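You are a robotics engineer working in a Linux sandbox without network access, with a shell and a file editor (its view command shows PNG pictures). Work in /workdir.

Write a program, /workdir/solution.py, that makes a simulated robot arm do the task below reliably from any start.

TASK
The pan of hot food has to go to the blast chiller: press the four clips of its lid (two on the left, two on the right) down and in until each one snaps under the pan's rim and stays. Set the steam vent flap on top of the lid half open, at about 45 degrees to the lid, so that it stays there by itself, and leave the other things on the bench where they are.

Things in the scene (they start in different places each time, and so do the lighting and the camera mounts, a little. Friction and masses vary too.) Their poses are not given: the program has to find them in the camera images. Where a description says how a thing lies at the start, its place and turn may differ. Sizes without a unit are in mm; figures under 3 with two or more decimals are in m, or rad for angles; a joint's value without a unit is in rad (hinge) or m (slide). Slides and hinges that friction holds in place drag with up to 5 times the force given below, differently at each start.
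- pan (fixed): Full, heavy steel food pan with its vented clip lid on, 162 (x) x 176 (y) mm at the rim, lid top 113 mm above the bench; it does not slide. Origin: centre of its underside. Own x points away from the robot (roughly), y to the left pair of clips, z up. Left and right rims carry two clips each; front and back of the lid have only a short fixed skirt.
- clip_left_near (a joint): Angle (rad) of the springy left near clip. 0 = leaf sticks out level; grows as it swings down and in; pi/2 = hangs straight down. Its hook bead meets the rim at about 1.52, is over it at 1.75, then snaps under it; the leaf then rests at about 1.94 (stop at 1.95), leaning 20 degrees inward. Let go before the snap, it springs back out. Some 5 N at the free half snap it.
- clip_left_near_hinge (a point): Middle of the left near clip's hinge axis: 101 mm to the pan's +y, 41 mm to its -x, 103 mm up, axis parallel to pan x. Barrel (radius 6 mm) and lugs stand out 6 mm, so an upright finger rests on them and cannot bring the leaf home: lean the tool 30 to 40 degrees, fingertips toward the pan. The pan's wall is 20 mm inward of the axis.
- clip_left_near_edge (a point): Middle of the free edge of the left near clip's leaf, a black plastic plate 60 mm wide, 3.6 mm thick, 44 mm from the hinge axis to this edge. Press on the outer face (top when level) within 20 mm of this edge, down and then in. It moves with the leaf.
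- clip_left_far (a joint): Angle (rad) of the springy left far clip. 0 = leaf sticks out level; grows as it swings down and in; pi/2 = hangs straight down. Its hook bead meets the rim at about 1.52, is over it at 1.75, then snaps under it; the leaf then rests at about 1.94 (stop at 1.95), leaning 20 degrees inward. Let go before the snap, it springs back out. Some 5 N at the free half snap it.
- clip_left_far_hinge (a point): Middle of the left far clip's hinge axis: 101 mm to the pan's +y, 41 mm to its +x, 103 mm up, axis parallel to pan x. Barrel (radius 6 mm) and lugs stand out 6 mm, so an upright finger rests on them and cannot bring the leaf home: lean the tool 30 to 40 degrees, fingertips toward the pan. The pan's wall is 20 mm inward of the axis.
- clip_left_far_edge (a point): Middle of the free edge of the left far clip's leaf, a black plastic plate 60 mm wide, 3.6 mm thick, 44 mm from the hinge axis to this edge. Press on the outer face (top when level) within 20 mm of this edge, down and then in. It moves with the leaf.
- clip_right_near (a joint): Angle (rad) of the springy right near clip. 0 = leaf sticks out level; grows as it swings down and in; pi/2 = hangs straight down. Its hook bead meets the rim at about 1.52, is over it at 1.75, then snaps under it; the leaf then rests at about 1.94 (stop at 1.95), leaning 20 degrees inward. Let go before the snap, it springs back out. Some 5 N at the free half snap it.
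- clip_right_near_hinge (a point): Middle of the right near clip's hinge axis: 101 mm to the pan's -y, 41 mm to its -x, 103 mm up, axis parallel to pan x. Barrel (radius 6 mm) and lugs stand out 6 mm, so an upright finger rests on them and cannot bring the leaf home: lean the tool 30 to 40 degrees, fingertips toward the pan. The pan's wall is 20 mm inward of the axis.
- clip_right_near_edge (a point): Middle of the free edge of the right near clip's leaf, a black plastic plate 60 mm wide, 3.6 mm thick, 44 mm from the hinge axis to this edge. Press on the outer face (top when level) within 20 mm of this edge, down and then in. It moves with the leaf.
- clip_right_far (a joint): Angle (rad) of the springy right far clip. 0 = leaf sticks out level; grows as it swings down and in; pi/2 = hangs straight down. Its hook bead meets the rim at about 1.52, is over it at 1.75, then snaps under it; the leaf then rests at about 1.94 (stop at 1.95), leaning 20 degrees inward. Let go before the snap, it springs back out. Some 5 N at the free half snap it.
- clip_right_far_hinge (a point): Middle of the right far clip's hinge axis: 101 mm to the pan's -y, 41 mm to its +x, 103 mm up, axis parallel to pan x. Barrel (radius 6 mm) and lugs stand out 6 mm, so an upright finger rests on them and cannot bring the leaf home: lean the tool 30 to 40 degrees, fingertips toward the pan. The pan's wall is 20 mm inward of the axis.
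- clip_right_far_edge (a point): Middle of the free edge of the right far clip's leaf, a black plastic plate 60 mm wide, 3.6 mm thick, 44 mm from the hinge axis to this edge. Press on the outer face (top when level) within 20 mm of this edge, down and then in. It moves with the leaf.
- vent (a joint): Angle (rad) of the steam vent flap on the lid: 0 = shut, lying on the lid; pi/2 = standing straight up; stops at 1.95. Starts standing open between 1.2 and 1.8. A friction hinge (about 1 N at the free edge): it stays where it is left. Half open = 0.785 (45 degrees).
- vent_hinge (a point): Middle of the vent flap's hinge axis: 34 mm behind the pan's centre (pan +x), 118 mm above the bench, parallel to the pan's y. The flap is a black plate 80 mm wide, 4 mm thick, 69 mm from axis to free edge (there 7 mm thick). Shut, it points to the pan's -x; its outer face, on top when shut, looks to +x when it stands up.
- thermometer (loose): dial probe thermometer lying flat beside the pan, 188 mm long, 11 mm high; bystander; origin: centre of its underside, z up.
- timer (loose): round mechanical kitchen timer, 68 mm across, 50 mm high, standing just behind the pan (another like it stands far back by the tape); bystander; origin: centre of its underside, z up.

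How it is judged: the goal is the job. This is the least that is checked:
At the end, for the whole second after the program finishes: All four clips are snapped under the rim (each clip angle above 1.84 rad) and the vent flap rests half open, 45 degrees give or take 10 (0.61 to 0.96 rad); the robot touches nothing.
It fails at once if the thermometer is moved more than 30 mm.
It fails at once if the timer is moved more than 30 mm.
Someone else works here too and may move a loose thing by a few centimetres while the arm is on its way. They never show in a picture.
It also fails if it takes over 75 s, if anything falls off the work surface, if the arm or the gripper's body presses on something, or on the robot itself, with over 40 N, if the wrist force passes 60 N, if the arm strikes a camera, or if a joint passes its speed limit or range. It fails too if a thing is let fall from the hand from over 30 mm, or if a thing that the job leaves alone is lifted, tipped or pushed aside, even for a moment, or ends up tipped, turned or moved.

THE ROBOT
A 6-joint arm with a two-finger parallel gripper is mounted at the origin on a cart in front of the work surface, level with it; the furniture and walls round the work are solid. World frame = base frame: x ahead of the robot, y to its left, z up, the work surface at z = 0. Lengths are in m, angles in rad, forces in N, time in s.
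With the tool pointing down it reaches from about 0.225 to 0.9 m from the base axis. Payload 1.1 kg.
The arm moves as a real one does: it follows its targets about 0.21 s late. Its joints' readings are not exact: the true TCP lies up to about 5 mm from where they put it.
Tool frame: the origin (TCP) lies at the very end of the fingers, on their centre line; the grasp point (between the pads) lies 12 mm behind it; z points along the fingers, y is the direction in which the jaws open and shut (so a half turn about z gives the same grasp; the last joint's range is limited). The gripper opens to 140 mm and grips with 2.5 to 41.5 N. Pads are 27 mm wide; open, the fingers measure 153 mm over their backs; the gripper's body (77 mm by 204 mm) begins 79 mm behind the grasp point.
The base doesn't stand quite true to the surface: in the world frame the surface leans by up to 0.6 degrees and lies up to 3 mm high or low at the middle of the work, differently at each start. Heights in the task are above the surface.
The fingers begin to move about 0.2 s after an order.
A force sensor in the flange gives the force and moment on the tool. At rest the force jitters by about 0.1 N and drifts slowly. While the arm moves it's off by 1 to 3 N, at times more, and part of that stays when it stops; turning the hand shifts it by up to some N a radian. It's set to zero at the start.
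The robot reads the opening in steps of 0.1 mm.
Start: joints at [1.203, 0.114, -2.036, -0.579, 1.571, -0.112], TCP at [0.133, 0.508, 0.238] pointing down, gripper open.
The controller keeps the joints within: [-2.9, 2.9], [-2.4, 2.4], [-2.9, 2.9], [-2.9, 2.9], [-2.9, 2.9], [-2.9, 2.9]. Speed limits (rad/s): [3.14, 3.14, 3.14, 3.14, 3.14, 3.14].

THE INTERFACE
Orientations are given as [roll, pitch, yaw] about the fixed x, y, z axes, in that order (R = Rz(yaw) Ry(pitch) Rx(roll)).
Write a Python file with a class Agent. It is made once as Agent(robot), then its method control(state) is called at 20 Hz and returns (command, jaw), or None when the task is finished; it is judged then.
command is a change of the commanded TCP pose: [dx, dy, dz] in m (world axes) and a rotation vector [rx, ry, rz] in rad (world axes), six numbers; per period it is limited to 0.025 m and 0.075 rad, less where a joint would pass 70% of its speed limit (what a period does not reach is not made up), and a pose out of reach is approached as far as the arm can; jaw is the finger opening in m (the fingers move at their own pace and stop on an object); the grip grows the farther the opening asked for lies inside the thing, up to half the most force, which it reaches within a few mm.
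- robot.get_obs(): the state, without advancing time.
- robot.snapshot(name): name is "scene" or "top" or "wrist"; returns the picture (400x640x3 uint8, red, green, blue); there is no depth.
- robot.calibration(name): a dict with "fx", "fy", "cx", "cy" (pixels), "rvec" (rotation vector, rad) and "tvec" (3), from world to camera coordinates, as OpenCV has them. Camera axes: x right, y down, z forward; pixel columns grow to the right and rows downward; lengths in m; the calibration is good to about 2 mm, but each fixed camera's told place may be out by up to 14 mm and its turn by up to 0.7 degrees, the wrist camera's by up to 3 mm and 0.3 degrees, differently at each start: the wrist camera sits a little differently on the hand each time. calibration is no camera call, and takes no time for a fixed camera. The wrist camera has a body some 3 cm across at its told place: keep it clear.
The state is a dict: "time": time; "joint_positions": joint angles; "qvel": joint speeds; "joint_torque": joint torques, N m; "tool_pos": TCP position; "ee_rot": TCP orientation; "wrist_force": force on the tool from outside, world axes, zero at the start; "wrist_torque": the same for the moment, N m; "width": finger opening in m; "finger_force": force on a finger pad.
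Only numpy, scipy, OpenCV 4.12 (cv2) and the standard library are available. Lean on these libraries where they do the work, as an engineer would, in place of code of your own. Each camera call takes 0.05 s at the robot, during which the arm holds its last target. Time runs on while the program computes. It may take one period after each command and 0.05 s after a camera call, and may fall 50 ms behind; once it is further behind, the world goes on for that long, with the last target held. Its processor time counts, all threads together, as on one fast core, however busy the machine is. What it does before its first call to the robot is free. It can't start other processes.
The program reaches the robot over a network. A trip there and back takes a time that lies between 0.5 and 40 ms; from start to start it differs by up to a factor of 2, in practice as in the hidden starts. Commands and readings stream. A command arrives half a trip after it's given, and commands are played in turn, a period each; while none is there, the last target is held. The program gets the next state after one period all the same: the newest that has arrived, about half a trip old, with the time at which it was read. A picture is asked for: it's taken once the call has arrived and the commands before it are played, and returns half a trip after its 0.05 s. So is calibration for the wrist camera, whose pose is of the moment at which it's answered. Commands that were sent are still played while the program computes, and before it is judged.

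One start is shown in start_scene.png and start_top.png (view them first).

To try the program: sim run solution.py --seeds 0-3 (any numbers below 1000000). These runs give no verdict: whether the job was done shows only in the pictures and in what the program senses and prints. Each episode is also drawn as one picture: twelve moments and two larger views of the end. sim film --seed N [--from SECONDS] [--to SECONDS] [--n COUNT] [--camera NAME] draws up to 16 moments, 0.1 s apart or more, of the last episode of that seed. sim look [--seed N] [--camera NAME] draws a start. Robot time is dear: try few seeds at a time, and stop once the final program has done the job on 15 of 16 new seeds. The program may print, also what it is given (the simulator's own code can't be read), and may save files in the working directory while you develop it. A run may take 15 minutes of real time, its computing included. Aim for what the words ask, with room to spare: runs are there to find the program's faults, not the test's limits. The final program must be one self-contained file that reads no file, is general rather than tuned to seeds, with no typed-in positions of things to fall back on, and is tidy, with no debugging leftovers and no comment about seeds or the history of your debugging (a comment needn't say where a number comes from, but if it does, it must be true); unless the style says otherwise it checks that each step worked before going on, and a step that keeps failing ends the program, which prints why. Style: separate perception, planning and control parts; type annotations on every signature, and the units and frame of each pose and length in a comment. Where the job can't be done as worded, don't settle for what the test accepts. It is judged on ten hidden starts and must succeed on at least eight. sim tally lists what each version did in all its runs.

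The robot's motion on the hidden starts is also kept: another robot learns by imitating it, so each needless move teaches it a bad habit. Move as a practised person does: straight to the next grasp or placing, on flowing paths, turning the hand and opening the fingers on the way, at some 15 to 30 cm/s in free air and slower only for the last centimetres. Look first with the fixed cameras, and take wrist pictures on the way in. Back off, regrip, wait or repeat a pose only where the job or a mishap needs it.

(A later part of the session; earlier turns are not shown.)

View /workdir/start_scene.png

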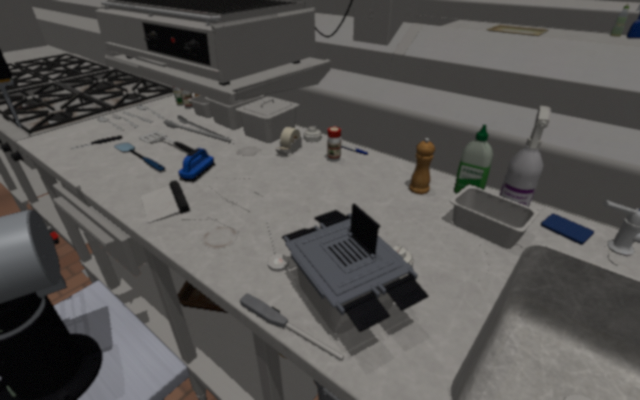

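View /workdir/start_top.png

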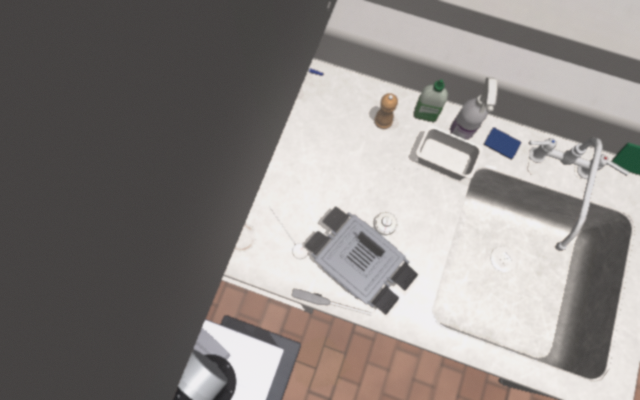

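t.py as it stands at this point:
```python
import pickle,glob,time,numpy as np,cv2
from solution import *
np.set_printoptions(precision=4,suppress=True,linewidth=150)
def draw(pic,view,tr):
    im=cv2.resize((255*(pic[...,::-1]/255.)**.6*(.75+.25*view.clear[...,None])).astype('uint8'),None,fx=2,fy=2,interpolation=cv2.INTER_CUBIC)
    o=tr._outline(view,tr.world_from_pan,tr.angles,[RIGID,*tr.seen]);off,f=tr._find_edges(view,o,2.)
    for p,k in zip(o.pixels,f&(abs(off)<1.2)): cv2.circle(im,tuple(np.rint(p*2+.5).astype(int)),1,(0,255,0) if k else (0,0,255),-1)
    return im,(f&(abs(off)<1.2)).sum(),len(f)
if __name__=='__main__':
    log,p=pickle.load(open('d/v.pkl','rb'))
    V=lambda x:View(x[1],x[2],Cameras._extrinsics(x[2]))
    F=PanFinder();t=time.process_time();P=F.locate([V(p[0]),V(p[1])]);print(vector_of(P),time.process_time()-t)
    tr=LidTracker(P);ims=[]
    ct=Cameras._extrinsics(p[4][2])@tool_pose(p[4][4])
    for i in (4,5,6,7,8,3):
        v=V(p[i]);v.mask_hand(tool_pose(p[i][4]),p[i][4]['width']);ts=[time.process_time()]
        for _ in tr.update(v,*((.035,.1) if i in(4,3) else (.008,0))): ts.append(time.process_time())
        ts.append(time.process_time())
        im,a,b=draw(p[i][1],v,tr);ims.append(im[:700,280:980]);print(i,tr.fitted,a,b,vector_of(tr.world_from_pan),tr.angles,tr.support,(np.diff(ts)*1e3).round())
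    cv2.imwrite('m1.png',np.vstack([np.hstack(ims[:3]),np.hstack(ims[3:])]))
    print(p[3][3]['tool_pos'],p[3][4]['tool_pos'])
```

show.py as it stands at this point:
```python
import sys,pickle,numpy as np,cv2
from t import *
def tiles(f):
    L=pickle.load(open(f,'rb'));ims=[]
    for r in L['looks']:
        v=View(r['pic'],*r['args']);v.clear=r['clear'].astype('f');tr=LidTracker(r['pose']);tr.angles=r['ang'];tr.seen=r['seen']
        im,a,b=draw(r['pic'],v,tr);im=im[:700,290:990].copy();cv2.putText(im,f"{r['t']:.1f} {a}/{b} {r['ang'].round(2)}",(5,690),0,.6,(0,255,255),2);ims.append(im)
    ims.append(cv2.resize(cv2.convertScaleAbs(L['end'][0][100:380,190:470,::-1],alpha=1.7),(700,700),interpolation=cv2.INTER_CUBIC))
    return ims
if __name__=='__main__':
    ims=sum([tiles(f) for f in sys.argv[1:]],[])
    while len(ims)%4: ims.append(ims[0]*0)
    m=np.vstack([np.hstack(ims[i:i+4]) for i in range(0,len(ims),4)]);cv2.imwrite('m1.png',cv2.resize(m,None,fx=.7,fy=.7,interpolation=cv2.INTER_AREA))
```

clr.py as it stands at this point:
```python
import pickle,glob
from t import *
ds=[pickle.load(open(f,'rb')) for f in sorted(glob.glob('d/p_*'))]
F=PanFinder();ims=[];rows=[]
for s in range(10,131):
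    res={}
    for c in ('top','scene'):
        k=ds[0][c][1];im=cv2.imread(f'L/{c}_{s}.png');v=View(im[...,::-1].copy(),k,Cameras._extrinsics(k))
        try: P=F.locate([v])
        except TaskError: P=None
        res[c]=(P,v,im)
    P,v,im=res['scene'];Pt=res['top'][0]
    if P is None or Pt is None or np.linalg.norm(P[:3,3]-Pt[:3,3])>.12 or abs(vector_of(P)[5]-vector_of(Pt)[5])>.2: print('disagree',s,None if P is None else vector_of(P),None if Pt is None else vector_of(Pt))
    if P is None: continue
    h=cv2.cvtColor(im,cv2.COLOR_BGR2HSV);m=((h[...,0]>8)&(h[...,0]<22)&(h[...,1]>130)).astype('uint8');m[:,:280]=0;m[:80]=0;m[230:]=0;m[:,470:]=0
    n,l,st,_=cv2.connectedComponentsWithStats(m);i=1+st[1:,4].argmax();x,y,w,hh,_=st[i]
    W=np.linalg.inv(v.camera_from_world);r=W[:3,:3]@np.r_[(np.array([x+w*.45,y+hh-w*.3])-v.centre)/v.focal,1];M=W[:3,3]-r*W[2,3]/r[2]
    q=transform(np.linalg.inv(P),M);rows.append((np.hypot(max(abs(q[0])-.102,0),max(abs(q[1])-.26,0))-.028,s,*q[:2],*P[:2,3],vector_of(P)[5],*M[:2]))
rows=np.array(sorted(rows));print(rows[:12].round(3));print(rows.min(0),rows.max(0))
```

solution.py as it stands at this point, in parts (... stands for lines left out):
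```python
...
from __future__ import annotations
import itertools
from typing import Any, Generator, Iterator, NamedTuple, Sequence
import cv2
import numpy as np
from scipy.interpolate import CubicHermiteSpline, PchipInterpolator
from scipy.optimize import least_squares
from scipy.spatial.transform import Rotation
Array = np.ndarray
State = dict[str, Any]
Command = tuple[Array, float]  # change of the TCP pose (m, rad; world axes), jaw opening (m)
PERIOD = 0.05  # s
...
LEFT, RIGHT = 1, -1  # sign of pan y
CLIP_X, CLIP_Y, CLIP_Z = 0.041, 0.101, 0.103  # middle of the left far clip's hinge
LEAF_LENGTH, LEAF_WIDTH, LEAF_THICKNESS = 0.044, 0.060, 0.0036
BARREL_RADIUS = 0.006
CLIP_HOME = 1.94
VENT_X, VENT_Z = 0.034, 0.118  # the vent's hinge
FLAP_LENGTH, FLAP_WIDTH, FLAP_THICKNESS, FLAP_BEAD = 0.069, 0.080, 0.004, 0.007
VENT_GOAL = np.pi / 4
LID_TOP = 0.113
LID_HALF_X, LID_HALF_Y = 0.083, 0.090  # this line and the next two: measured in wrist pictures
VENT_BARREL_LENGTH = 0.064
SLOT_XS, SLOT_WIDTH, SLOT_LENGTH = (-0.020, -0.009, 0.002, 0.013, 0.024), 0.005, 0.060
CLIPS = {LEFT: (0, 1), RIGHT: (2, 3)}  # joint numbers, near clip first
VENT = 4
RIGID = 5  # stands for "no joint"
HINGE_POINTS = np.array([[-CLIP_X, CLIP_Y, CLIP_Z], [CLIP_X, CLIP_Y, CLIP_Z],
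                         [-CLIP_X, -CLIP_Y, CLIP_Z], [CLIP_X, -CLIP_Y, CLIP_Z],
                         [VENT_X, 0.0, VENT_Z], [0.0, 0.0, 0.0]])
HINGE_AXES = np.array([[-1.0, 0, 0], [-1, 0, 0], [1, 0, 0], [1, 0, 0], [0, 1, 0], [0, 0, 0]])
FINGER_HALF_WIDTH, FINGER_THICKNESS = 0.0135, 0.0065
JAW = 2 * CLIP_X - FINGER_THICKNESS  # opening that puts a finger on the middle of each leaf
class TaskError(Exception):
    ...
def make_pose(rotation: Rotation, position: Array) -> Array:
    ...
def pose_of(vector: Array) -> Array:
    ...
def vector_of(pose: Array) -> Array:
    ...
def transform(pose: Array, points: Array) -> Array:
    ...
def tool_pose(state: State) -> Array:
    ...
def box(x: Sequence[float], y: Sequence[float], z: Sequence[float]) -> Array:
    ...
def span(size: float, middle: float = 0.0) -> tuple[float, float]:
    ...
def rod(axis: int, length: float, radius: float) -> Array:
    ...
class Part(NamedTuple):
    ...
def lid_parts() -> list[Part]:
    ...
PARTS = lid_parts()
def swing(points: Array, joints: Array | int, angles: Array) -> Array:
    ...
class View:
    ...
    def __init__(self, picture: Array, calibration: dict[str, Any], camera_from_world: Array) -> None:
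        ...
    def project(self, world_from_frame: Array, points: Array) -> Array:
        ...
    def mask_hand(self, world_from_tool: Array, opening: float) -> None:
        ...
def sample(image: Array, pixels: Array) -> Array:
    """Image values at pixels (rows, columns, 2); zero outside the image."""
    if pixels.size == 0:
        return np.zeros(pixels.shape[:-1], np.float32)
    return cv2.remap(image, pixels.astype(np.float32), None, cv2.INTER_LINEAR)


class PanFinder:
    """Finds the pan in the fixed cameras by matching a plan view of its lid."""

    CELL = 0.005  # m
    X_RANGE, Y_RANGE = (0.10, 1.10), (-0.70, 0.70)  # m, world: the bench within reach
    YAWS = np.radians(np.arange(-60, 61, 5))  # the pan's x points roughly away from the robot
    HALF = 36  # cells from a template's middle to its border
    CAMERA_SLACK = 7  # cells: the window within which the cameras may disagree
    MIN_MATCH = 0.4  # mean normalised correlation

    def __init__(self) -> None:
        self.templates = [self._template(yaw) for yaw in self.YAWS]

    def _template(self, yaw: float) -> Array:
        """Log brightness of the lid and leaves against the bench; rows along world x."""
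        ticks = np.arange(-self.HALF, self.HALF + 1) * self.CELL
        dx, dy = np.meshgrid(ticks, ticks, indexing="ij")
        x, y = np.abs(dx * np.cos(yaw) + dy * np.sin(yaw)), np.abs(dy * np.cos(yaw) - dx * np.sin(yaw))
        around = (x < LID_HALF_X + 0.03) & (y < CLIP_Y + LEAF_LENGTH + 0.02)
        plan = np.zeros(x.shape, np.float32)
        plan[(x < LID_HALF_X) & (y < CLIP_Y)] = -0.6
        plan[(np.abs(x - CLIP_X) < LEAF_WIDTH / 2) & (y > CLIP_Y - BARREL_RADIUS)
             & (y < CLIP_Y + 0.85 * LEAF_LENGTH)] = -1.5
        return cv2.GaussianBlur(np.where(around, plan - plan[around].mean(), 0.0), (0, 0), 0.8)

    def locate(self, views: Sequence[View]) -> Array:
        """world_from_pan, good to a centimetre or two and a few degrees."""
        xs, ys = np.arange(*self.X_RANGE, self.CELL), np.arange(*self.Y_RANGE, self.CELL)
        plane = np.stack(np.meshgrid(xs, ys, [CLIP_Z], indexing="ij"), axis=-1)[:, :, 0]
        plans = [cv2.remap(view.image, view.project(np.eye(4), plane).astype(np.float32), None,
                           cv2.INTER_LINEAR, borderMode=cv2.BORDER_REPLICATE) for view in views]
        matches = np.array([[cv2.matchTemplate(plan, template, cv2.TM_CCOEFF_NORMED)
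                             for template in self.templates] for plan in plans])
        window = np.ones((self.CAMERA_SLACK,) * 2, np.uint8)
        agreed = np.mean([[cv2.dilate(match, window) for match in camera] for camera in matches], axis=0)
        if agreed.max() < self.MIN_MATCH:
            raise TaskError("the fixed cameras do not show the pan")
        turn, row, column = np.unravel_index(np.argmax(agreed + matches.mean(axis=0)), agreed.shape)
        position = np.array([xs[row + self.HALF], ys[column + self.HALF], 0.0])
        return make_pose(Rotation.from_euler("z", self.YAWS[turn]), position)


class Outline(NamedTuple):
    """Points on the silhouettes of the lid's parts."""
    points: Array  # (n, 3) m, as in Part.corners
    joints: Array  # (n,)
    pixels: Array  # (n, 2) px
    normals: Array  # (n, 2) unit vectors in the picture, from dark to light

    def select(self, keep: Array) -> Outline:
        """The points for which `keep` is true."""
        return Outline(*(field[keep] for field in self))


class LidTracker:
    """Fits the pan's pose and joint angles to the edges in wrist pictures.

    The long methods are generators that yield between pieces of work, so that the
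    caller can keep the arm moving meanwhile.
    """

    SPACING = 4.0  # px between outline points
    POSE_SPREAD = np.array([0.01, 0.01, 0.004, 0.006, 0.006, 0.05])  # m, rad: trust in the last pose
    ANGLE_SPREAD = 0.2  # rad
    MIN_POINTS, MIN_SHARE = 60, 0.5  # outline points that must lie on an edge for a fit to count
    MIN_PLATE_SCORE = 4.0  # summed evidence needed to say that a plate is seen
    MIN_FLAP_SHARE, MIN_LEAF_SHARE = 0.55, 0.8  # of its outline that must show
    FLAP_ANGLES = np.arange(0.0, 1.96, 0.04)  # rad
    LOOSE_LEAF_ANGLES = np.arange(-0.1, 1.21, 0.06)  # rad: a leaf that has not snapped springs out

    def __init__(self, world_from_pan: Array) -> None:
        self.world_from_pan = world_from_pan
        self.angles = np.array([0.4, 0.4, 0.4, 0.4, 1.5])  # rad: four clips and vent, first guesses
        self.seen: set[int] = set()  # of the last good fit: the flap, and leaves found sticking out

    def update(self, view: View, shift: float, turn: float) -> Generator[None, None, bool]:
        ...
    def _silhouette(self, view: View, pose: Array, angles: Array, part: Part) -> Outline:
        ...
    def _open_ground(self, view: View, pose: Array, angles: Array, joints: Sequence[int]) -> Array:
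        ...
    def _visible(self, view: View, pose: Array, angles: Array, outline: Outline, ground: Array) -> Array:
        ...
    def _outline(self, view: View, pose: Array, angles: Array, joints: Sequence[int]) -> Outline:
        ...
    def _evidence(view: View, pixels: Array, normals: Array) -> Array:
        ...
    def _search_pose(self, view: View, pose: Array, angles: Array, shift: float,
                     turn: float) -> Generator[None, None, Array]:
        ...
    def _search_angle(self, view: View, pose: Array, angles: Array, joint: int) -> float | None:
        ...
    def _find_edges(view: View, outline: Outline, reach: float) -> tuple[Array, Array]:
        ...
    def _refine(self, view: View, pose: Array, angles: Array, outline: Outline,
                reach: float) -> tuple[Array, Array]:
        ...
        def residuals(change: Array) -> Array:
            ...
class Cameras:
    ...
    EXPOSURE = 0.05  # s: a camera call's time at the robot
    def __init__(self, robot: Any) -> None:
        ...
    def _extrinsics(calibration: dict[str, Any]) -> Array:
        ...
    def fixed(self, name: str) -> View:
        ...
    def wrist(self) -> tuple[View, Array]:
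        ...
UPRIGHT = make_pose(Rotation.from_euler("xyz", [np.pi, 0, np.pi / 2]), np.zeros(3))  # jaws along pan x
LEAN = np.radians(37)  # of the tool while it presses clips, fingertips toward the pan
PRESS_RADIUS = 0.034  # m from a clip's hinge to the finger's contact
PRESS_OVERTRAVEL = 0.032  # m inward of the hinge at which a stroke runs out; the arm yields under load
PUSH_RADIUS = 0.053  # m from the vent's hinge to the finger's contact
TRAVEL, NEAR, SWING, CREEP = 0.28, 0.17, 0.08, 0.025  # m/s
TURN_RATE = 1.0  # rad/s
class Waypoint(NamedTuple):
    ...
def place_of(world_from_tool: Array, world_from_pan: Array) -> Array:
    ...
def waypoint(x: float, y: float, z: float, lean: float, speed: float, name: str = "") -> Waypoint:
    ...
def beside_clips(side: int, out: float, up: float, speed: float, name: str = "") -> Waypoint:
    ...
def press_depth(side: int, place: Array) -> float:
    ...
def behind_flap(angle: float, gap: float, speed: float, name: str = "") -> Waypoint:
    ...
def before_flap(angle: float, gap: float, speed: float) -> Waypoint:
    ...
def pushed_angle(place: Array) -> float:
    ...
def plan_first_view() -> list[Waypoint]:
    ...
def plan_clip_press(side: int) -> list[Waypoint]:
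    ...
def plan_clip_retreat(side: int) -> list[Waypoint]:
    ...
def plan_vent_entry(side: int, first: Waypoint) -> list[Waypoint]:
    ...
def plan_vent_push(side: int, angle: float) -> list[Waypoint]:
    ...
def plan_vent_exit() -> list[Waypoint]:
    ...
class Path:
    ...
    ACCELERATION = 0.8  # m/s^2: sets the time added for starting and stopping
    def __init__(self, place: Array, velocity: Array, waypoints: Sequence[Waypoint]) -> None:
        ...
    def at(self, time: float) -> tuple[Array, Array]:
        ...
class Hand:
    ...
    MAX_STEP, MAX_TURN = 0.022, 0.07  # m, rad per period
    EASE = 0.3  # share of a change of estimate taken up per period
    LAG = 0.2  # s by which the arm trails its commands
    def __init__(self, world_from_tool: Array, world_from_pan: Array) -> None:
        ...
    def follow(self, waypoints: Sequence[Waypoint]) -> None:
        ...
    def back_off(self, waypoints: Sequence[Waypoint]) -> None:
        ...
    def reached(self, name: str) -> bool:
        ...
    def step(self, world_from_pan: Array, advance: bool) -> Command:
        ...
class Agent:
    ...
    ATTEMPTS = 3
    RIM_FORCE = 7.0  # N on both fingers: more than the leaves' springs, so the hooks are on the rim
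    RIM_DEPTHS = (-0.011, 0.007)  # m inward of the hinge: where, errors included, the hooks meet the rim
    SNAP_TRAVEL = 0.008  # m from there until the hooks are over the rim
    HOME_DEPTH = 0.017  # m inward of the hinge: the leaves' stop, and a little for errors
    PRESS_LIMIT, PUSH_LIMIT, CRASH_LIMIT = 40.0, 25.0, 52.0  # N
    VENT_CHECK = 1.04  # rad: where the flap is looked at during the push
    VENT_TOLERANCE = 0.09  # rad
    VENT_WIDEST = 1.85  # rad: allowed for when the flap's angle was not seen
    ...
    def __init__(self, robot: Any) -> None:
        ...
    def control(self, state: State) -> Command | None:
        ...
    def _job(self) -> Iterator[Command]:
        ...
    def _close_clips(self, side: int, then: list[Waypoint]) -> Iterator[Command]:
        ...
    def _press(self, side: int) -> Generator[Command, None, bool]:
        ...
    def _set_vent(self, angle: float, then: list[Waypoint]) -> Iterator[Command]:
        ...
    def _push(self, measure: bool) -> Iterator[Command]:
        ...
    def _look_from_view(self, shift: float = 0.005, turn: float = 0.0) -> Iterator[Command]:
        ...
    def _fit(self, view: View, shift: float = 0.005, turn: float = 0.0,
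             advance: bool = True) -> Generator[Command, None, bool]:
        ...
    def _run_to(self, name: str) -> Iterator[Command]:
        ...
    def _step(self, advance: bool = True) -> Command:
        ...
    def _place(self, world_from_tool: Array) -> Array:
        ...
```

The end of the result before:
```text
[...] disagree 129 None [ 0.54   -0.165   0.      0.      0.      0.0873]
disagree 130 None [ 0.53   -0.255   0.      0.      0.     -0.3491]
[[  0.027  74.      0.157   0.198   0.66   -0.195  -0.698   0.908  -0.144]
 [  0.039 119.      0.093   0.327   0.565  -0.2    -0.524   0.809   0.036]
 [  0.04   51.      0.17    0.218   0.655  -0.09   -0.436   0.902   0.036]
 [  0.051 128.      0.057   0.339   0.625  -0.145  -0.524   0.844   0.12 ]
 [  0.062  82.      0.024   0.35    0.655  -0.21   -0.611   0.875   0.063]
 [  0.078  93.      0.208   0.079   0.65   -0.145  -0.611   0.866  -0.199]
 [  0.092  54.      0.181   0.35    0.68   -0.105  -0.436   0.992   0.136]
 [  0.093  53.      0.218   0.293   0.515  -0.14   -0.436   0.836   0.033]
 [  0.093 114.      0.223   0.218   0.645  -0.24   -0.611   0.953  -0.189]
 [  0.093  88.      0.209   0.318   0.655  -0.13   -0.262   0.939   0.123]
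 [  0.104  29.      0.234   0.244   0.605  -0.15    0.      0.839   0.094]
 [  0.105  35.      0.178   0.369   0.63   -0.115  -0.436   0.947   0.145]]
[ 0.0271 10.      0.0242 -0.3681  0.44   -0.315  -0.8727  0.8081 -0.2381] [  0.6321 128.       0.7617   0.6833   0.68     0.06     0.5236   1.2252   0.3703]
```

```bash
cd /workdir; python - <<'E'
s=open('solution.py').read()
a=s.index("class PanFinder:");b=s.index("class Outline(")
s=s[:a]+'''class PanFinder:
    """Finds the pan in the fixed cameras by scoring every place and turn on the bench.

    The score compares pairs of points of which one should look darker than the other.
    Each pair's say is capped, so shadows and hidden parts do little harm.
    """

    CELL = 0.005  # m
    X_RANGE, Y_RANGE = (0.25, 0.85), (-0.55, 0.55)  # m, world: the bench within reach
    YAWS = np.radians(np.arange(-50, 51, 5))  # the pan's x points roughly away from the robot
    MARGIN = 42  # cells: more than any point's distance from the pan's middle
    CAMERA_SLACK = 7  # cells: the window within which the cameras may disagree
    MIN_SCORE = 0.12  # mean step in log brightness over the pairs

    def __init__(self) -> None:
        self.pairs = self._pairs()

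    @staticmethod
    def _pairs() -> Array:
        """(n, 2, 3) m, pan frame: a dark point and a lighter one."""
        pairs = []
        for sx, sy in itertools.product((1, -1), repeat=2):
            for out, z in ((0.006, CLIP_Z), (0.024, CLIP_Z - 0.008)):
                y = sy * (CLIP_Y + out)
                pairs.append([(sx * (CLIP_X + 0.020), y, z), (sx * (CLIP_X + 0.048), y, z)])
                pairs.append([(sx * (CLIP_X - 0.020), y, z), (0.0, y, z)])
            for x in sx * (CLIP_X + np.array([-0.015, 0.015])):
                pairs.append([(x, sy * (CLIP_Y + 0.005), CLIP_Z), (x, sy * (LID_HALF_Y - 0.012), LID_TOP)])
                pairs.append([(x, sy * (CLIP_Y + 0.024), CLIP_Z - 0.008),
                              (x, sy * (CLIP_Y + LEAF_LENGTH + 0.015), CLIP_Z - 0.008)])
            for y in (sy * 0.025, sy * 0.070):
                pairs.append([(sx * (LID_HALF_X - 0.010), y, CLIP_Z), (sx * (LID_HALF_X + 0.012), y, CLIP_Z)])
            z = VENT_Z + 0.02 + 0.012 * sx
            pairs.append([(VENT_X, sy * 0.028, z), (VENT_X, sy * 0.056, z)])
            pairs.append([(VENT_X, sy * 0.018, z), (-0.055, sy * 0.030, LID_TOP)])
        return np.array(pairs)

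    def _scores(self, view: View, xs: Array, ys: Array) -> Array:
        """Score by yaw, x and y of the pan; xs and ys (m, world) reach MARGIN beyond the search."""
        plans = {}
        for z in np.unique(self.pairs[..., 2]):
            plane = np.stack(np.meshgrid(xs, ys, [z], indexing="ij"), axis=-1)[:, :, 0]
            plans[z] = cv2.remap(view.image, view.project(np.eye(4), plane).astype(np.float32), None,
                                 cv2.INTER_LINEAR, borderMode=cv2.BORDER_REPLICATE)
        rows, columns = len(xs) - 2 * self.MARGIN, len(ys) - 2 * self.MARGIN
        scores = np.zeros((len(self.YAWS), rows, columns), np.float32)
        for score, yaw in zip(scores, self.YAWS):
            turned = self.pairs @ Rotation.from_euler("z", yaw).as_matrix().T
            for cells, heights in zip(np.rint(turned[..., :2] / self.CELL).astype(int) + self.MARGIN,
                                      self.pairs[..., 2]):
                dark, light = (plans[z][i:i + rows, j:j + columns] for (i, j), z in zip(cells, heights))
                score += np.clip(light - dark, -0.4, 0.4)
        return scores / len(self.pairs)

    def locate(self, views: Sequence[View]) -> Array:
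        """world_from_pan, good to a centimetre or two and a few degrees."""
        pad = self.MARGIN * self.CELL
        xs, ys = (np.arange(low - pad, high + pad, self.CELL) for low, high in (self.X_RANGE, self.Y_RANGE))
        scores = np.array([self._scores(view, xs, ys) for view in views])
        window = np.ones((self.CAMERA_SLACK,) * 2, np.uint8)
        agreed = np.mean([[cv2.dilate(score, window) for score in camera] for camera in scores], axis=0)
        if agreed.max() < self.MIN_SCORE:
            raise TaskError("the fixed cameras do not show the pan")
        turn, row, column = np.unravel_index(np.argmax(agreed + scores.mean(axis=0)), agreed.shape)
        position = np.array([xs[row + self.MARGIN], ys[column + self.MARGIN], 0.0])
        return make_pose(Rotation.from_euler("z", self.YAWS[turn]), position)


'''+s[b:]
open('solution.py','w').write(s)
E
python clr.py; cat > c2.py <<'E'
import pickle,glob,time
from t import *
F=PanFinder()
for f in sorted(glob.glob('d/r_*')):
    L=pickle.load(open(f,'rb'));vs=[View(p,*a) for p,a in L['fixed']];T=vector_of(L['looks'][0]['pose'])
    t=time.process_time();P=F.locate(vs);t=time.process_time()-t
    print(*[((vector_of(Q)-T)[[0,1,5]]*1e3).round() for Q in (P,F.locate(vs[:1]),F.locate(vs[1:]))],round(t,3))
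ds=[pickle.load(open(f,'rb')) for f in sorted(glob.glob('d/p_*'))]
xs,ys=(np.arange(lo-.21,hi+.21,.005) for lo,hi in (F.X_RANGE,F.Y_RANGE))
for c in ('top','scene'):
    o=[]
    for s in range(10,131):
        k=ds[0][c][1];im=cv2.imread(f'L/{c}_{s}.png');S=F._scores(View(im[...,::-1].copy(),k,Cameras._extrinsics(k)),xs,ys);m=S.max(0);i,j=np.unravel_index(m.argmax(),m.shape);b=m.max();m[max(0,i-8):i+9,max(0,j-8):j+9]=0;o.append((b-m.max(),b,s))
    o=np.array(sorted(o));print(c,o[:6].round(2).tolist(),np.median(o,0),o[:,1].min())
E
OMP_NUM_THREADS=1 python c2.py
```

```text
disagree 55 [0.635  0.05   0.     0.     0.     0.3491] [ 0.835  -0.385   0.      0.      0.      0.1745]
disagree 98 [ 0.595   0.05    0.      0.      0.     -0.0873] [ 0.795  -0.41    0.      0.      0.     -0.1745]
[[  0.033 119.      0.128   0.315   0.56   -0.195  -0.436   0.809   0.036]
 [  0.066  82.      0.181   0.31    0.62   -0.19   -0.262   0.875   0.063]
 [  0.081 128.      0.207   0.29    0.59   -0.13   -0.175   0.844   0.12 ]
 [  0.092 124.      0.222  -0.189   0.69   -0.005  -0.087   0.895  -0.212]
 [  0.104  29.      0.234   0.244   0.605  -0.15    0.      0.839   0.094]
 [  0.119  74.      0.249   0.113   0.635  -0.165  -0.349   0.908  -0.144]
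 [  0.124 102.      0.094   0.412   0.545  -0.195  -0.611   0.858   0.088]
 [  0.125  93.      0.255  -0.003   0.62   -0.13   -0.262   0.866  -0.199]
 [  0.128  25.      0.258   0.257   0.55   -0.21    0.      0.808   0.047]
 [  0.132  51.      0.262   0.164   0.615  -0.08   -0.175   0.902   0.036]
 [  0.148  18.      0.241   0.369   0.56   -0.105  -0.436   0.934   0.127]
 [  0.149 112.      0.279   0.201   0.575  -0.1    -0.087   0.87    0.076]]
[ 0.0328 10.      0.094  -0.3742  0.44   -0.31   -0.6109  0.8081 -0.2381] [  0.626  130.       0.7559   0.5992   0.69     0.07     0.5236   1.2252   0.3703]
[ 10.   1. -44.] [ 15.   6. -44.] [ 10.   1. -44.] 0.082
[  4.  10. -29.] [-11.  15. -29.] [ 9. 10. 58.] 0.068
[ 5.  9. 20.] [15.  4. 20.] [-5.  9. 20.] 0.071
[ -9.   0. -23.] [ -4. -15. -23.] [  1.   0. -23.] 0.065
top [[0.0, 0.19, 98.0], [0.01, 0.22, 50.0], [0.02, 0.19, 76.0], [0.02, 0.21, 55.0], [0.02, 0.23, 105.0], [0.03, 0.25, 118.0]] [ 0.164   0.3702 70.    ] 0.19032371044158936
scene [[0.06, 0.26, 87.0], [0.06, 0.28, 42.0], [0.08, 0.31, 100.0], [0.09, 0.3, 55.0], [0.1, 0.33, 58.0], [0.1, 0.34, 129.0]] [ 0.1343  0.3419 70.    ] 0.26144254207611084
```

```bash
cd /workdir; cat solution.py dbg_tail.py > dbg.py; for s in 119 55 124; do sim run dbg.py --seeds $s; done; python show.py $(ls d/r_*|tail -3); sim film --seed 119 --from 2 --to 7 --n 12
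```

View /workdir/m1.png

```text
seed 119: ran (15.03 s)
  peaks (forces smoothed over 0.04 s; joint_speed as a share of its limit): {'wrist_N': 21.84, 'joint_speed': 0.27}
  printed:
    coarse [ 575.  -175.     0.     0.     0.  -436.3]
    3.31 True [ 577.5 -183.1    0.9    1.5    3.2 -483.7] [0.4  0.06 0.4  0.   1.57] {1, 3, 4}
     press 1 t 5.47 pre 1.3 contact -6.8 peak [-1.6 22.2  1.6] at -4.0 end 6.4 f 8.5 True
    6.57 True [ 578.4 -181.3    2.2    4.2    2.8 -483.8] [ 1.94  1.94  0.4  -0.02  1.55] {3, 4}
    8.12 True [ 577.5 -181.2    0.4    3.7    2.3 -481.7] [ 1.94  1.94  0.4  -0.02  1.1 ] {4}
     push t 8.88 offset 0.062 angle 0.776 [ 0.7 -0.9  9.1]
    9.97 True [ 577.  -182.7   -0.3    1.1    5.1 -481.7] [1.94 1.94 0.37 0.07 0.78] {2, 3, 4}
     press -1 t 12.18 pre 2.4 contact 3.4 peak [ -7.6 -19.3   6.2] at 6.8 end 8.5 f 16.2 True
    13.53 True [ 577.2 -182.1   -1.4   -2.4    6.1 -482.4] [1.94 1.94 1.94 1.94 0.78] {4}
    Done: four clips snapped, vent at 44 degrees.
    d/r_1799215652328550801.pkl
seed 119 drawn, picture: /workdir/pics/film_8_119.png
1 run
seed 55: ran (14.02 s)
  peaks (forces smoothed over 0.04 s; joint_speed as a share of its limit): {'wrist_N': 24.09, 'joint_speed': 0.29}
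  printed:
    coarse [585.   15.    0.    0.    0.  349.1]
    2.51 True [600.5  18.5   0.8   3.4  10.6 300.1] [0.35 0.6  0.4  0.4  1.31] {0, 1, 4}
     press 1 t 4.71 pre 2.1 contact 0.9 peak [-7.8 20.5  5.9] at 3.6 end 7.2 f 12.4 True
    5.81 True [600.9  18.    0.5   1.1  12.2 299. ] [1.94 1.94 0.4  0.4  1.31] set()
    7.21 True [600.5  17.6   1.3   1.8  11.7 299.8] [1.94 1.94 0.4  0.4  1.09] {4}
     push t 7.92 offset 0.059 angle 0.773 [0.1 6.9 6.4]
    9.02 True [601.2  16.1   1.8  -4.9   9.7 299. ] [1.94 1.94 0.39 0.54 0.82] {2, 3, 4}
     press -1 t 11.17 pre 1.5 contact -2.2 peak [  4.3 -21.7  -7.7] at -0.3 end 6.5 f 4.4 True
    12.52 True [602.1  14.3   3.1 -10.2   5.9 299.2] [1.94 1.94 1.94 1.94 0.81] {4}
    Done: four clips snapped, vent at 47 degrees.
    d/r_1799215669823773638.pkl
seed 55 drawn, picture: /workdir/pics/film_9_55.png
1 run
seed 124: ran (14.68 s)
  peaks (forces smoothed over 0.04 s; joint_speed as a share of its limit): {'wrist_N': 22.57, 'joint_speed': 0.26}
  printed:
    coarse [660. -30.   0.   0.   0.   0.]
    2.96 True [642.6 -41.3  -2.6   9.8  21.5   4.3] [0.48 0.69 0.09 0.4  1.51] {0, 1, 2, 4}
     press 1 t 5.17 pre 1.5 contact -3.7 peak [-6.8 20.4  9.1] at -0.8 end 6.7 f 1.9 True
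    6.27 True [643.2 -41.4  -2.8  10.5  20.    4.7] [1.94 1.94 0.06 0.4  1.49] {2, 4}
    7.82 True [641.8 -39.8  -3.3  15.1  20.3   7.7] [1.94 1.94 0.06 0.4  1.09] {4}
     push t 8.53 offset 0.047 angle 0.782 [-0.3  3.3 10.7]
    9.62 True [642.6 -40.7  -2.9   0.9  13.9   8.4] [1.94 1.94 0.09 0.33 0.7 ] {2, 3, 4}
     press -1 t 11.82 pre 0.6 contact -1.1 peak [  2.4 -20.   -4.1] at 1.4 end 9.0 f 4.1 True
    13.18 True [642.3 -41.3  -2.3   1.7  14.5  10. ] [1.94 1.94 1.94 1.94 0.74] {4}
    Done: four clips snapped, vent at 42 degrees.
    d/r_1799215688159003586.pkl
seed 124 drawn, picture: /workdir/pics/film_10_124.png
1 run
picture: /workdir/pics/part_0_119.png
```

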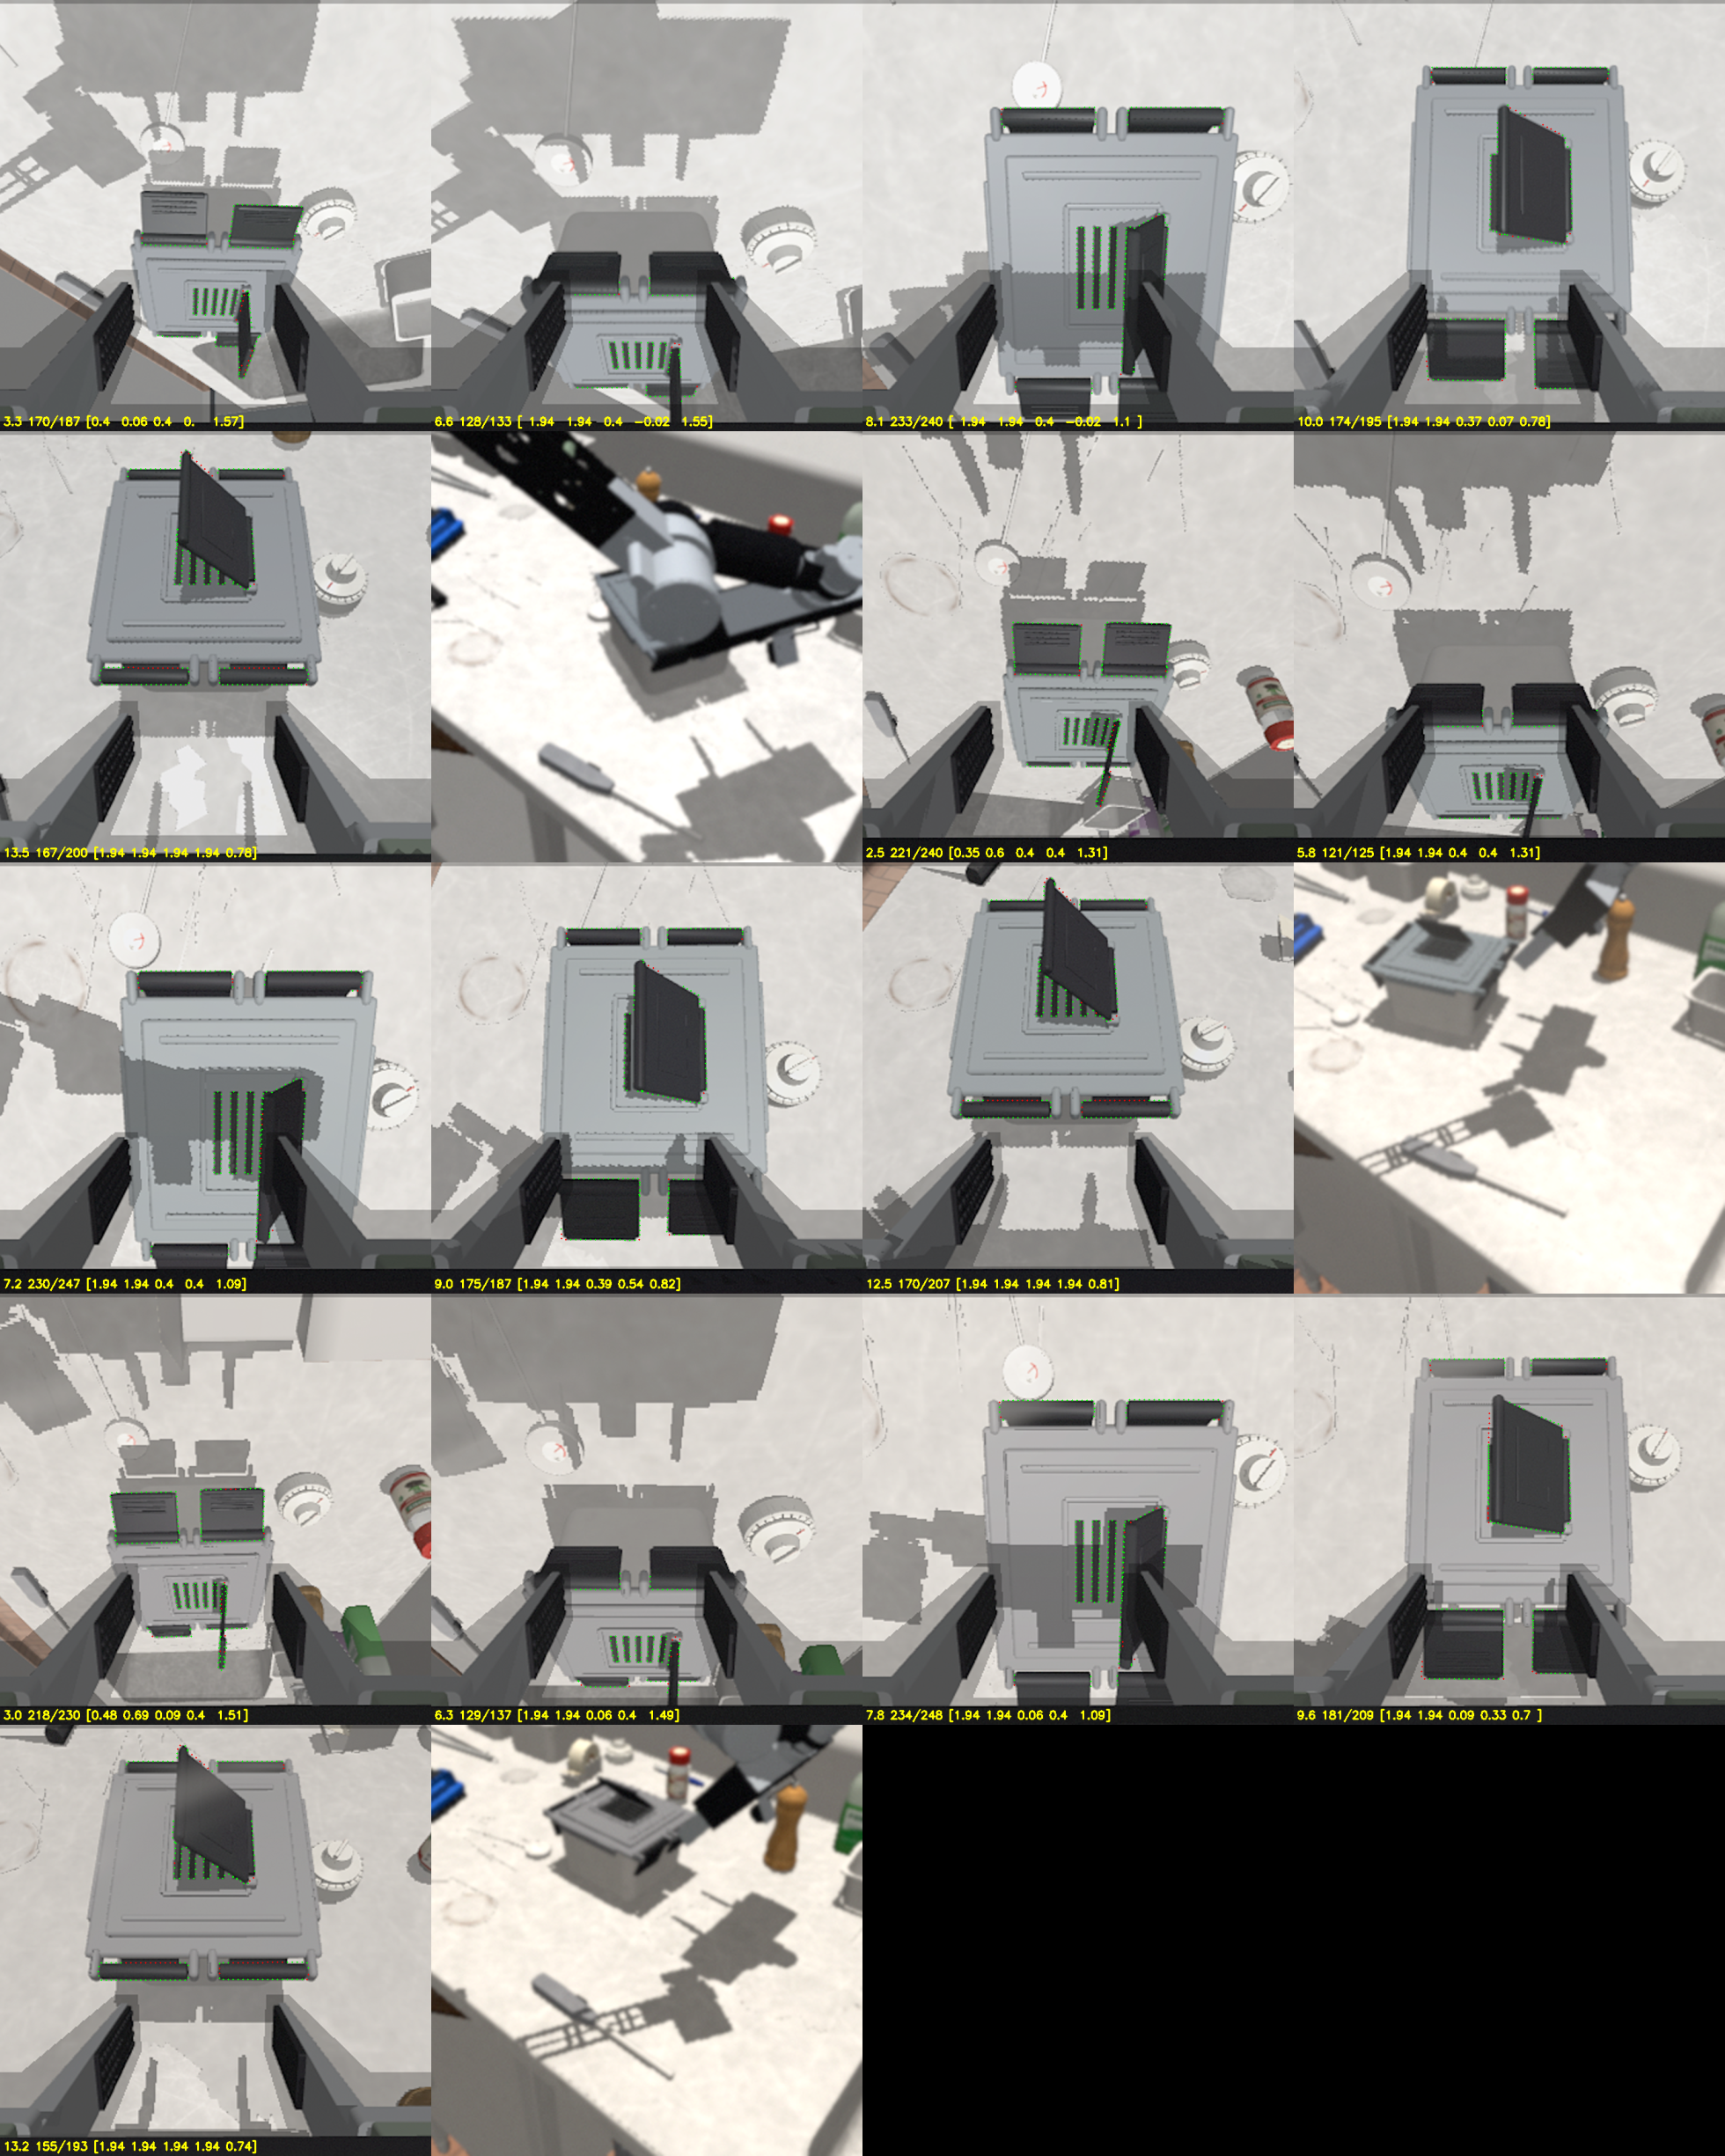

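View /workdir/pics/part_0_119.png

```bash
cd /workdir; cat > sp.py <<'E'
import sys,pickle,numpy as np,cv2
ims=[]
for f in sys.argv[1:]:
    L=pickle.load(open(f,'rb'));t=np.array([s['time'] for s,_ in L['st']]);p=np.array([s['tool_pos'] for s,_ in L['st']]);k=np.r_[True,np.diff(t)>0];t=t[k];p=p[k]
    v=np.linalg.norm(np.diff(p,axis=0),axis=1)/np.diff(t);im=np.full((400,1500,3),255,'uint8')
    for y in range(0,400,100): cv2.line(im,(0,399-y),(900,399-y),(200,200,200))
    sc=900/t[-1];cv2.polylines(im,[np.c_[t[1:]*sc,399-v*1000].astype('i')],False,(0,0,0),2)
    for r in L['looks']: cv2.line(im,(int(r['t']*sc),0),(int(r['t']*sc),399),(0,0,255))
    m=np.array([h[1] for _,h in L['st'] if h]);cv2.polylines(im,[np.c_[1220-m[:,1]*1400,399-m[:,2]*1400].astype('i')],False,(255,0,0),2)
    cv2.rectangle(im,(1220-126,399-158),(1220+126,399),(0,0,0));[cv2.circle(im,(1220+s*141,399-144),8,(0,0,0)) for s in(1,-1)]
    ims.append(im)
cv2.imwrite('m2.png',np.vstack(ims))
E
python sp.py $(ls d/r_*|tail -3)
```

View /workdir/m2.png

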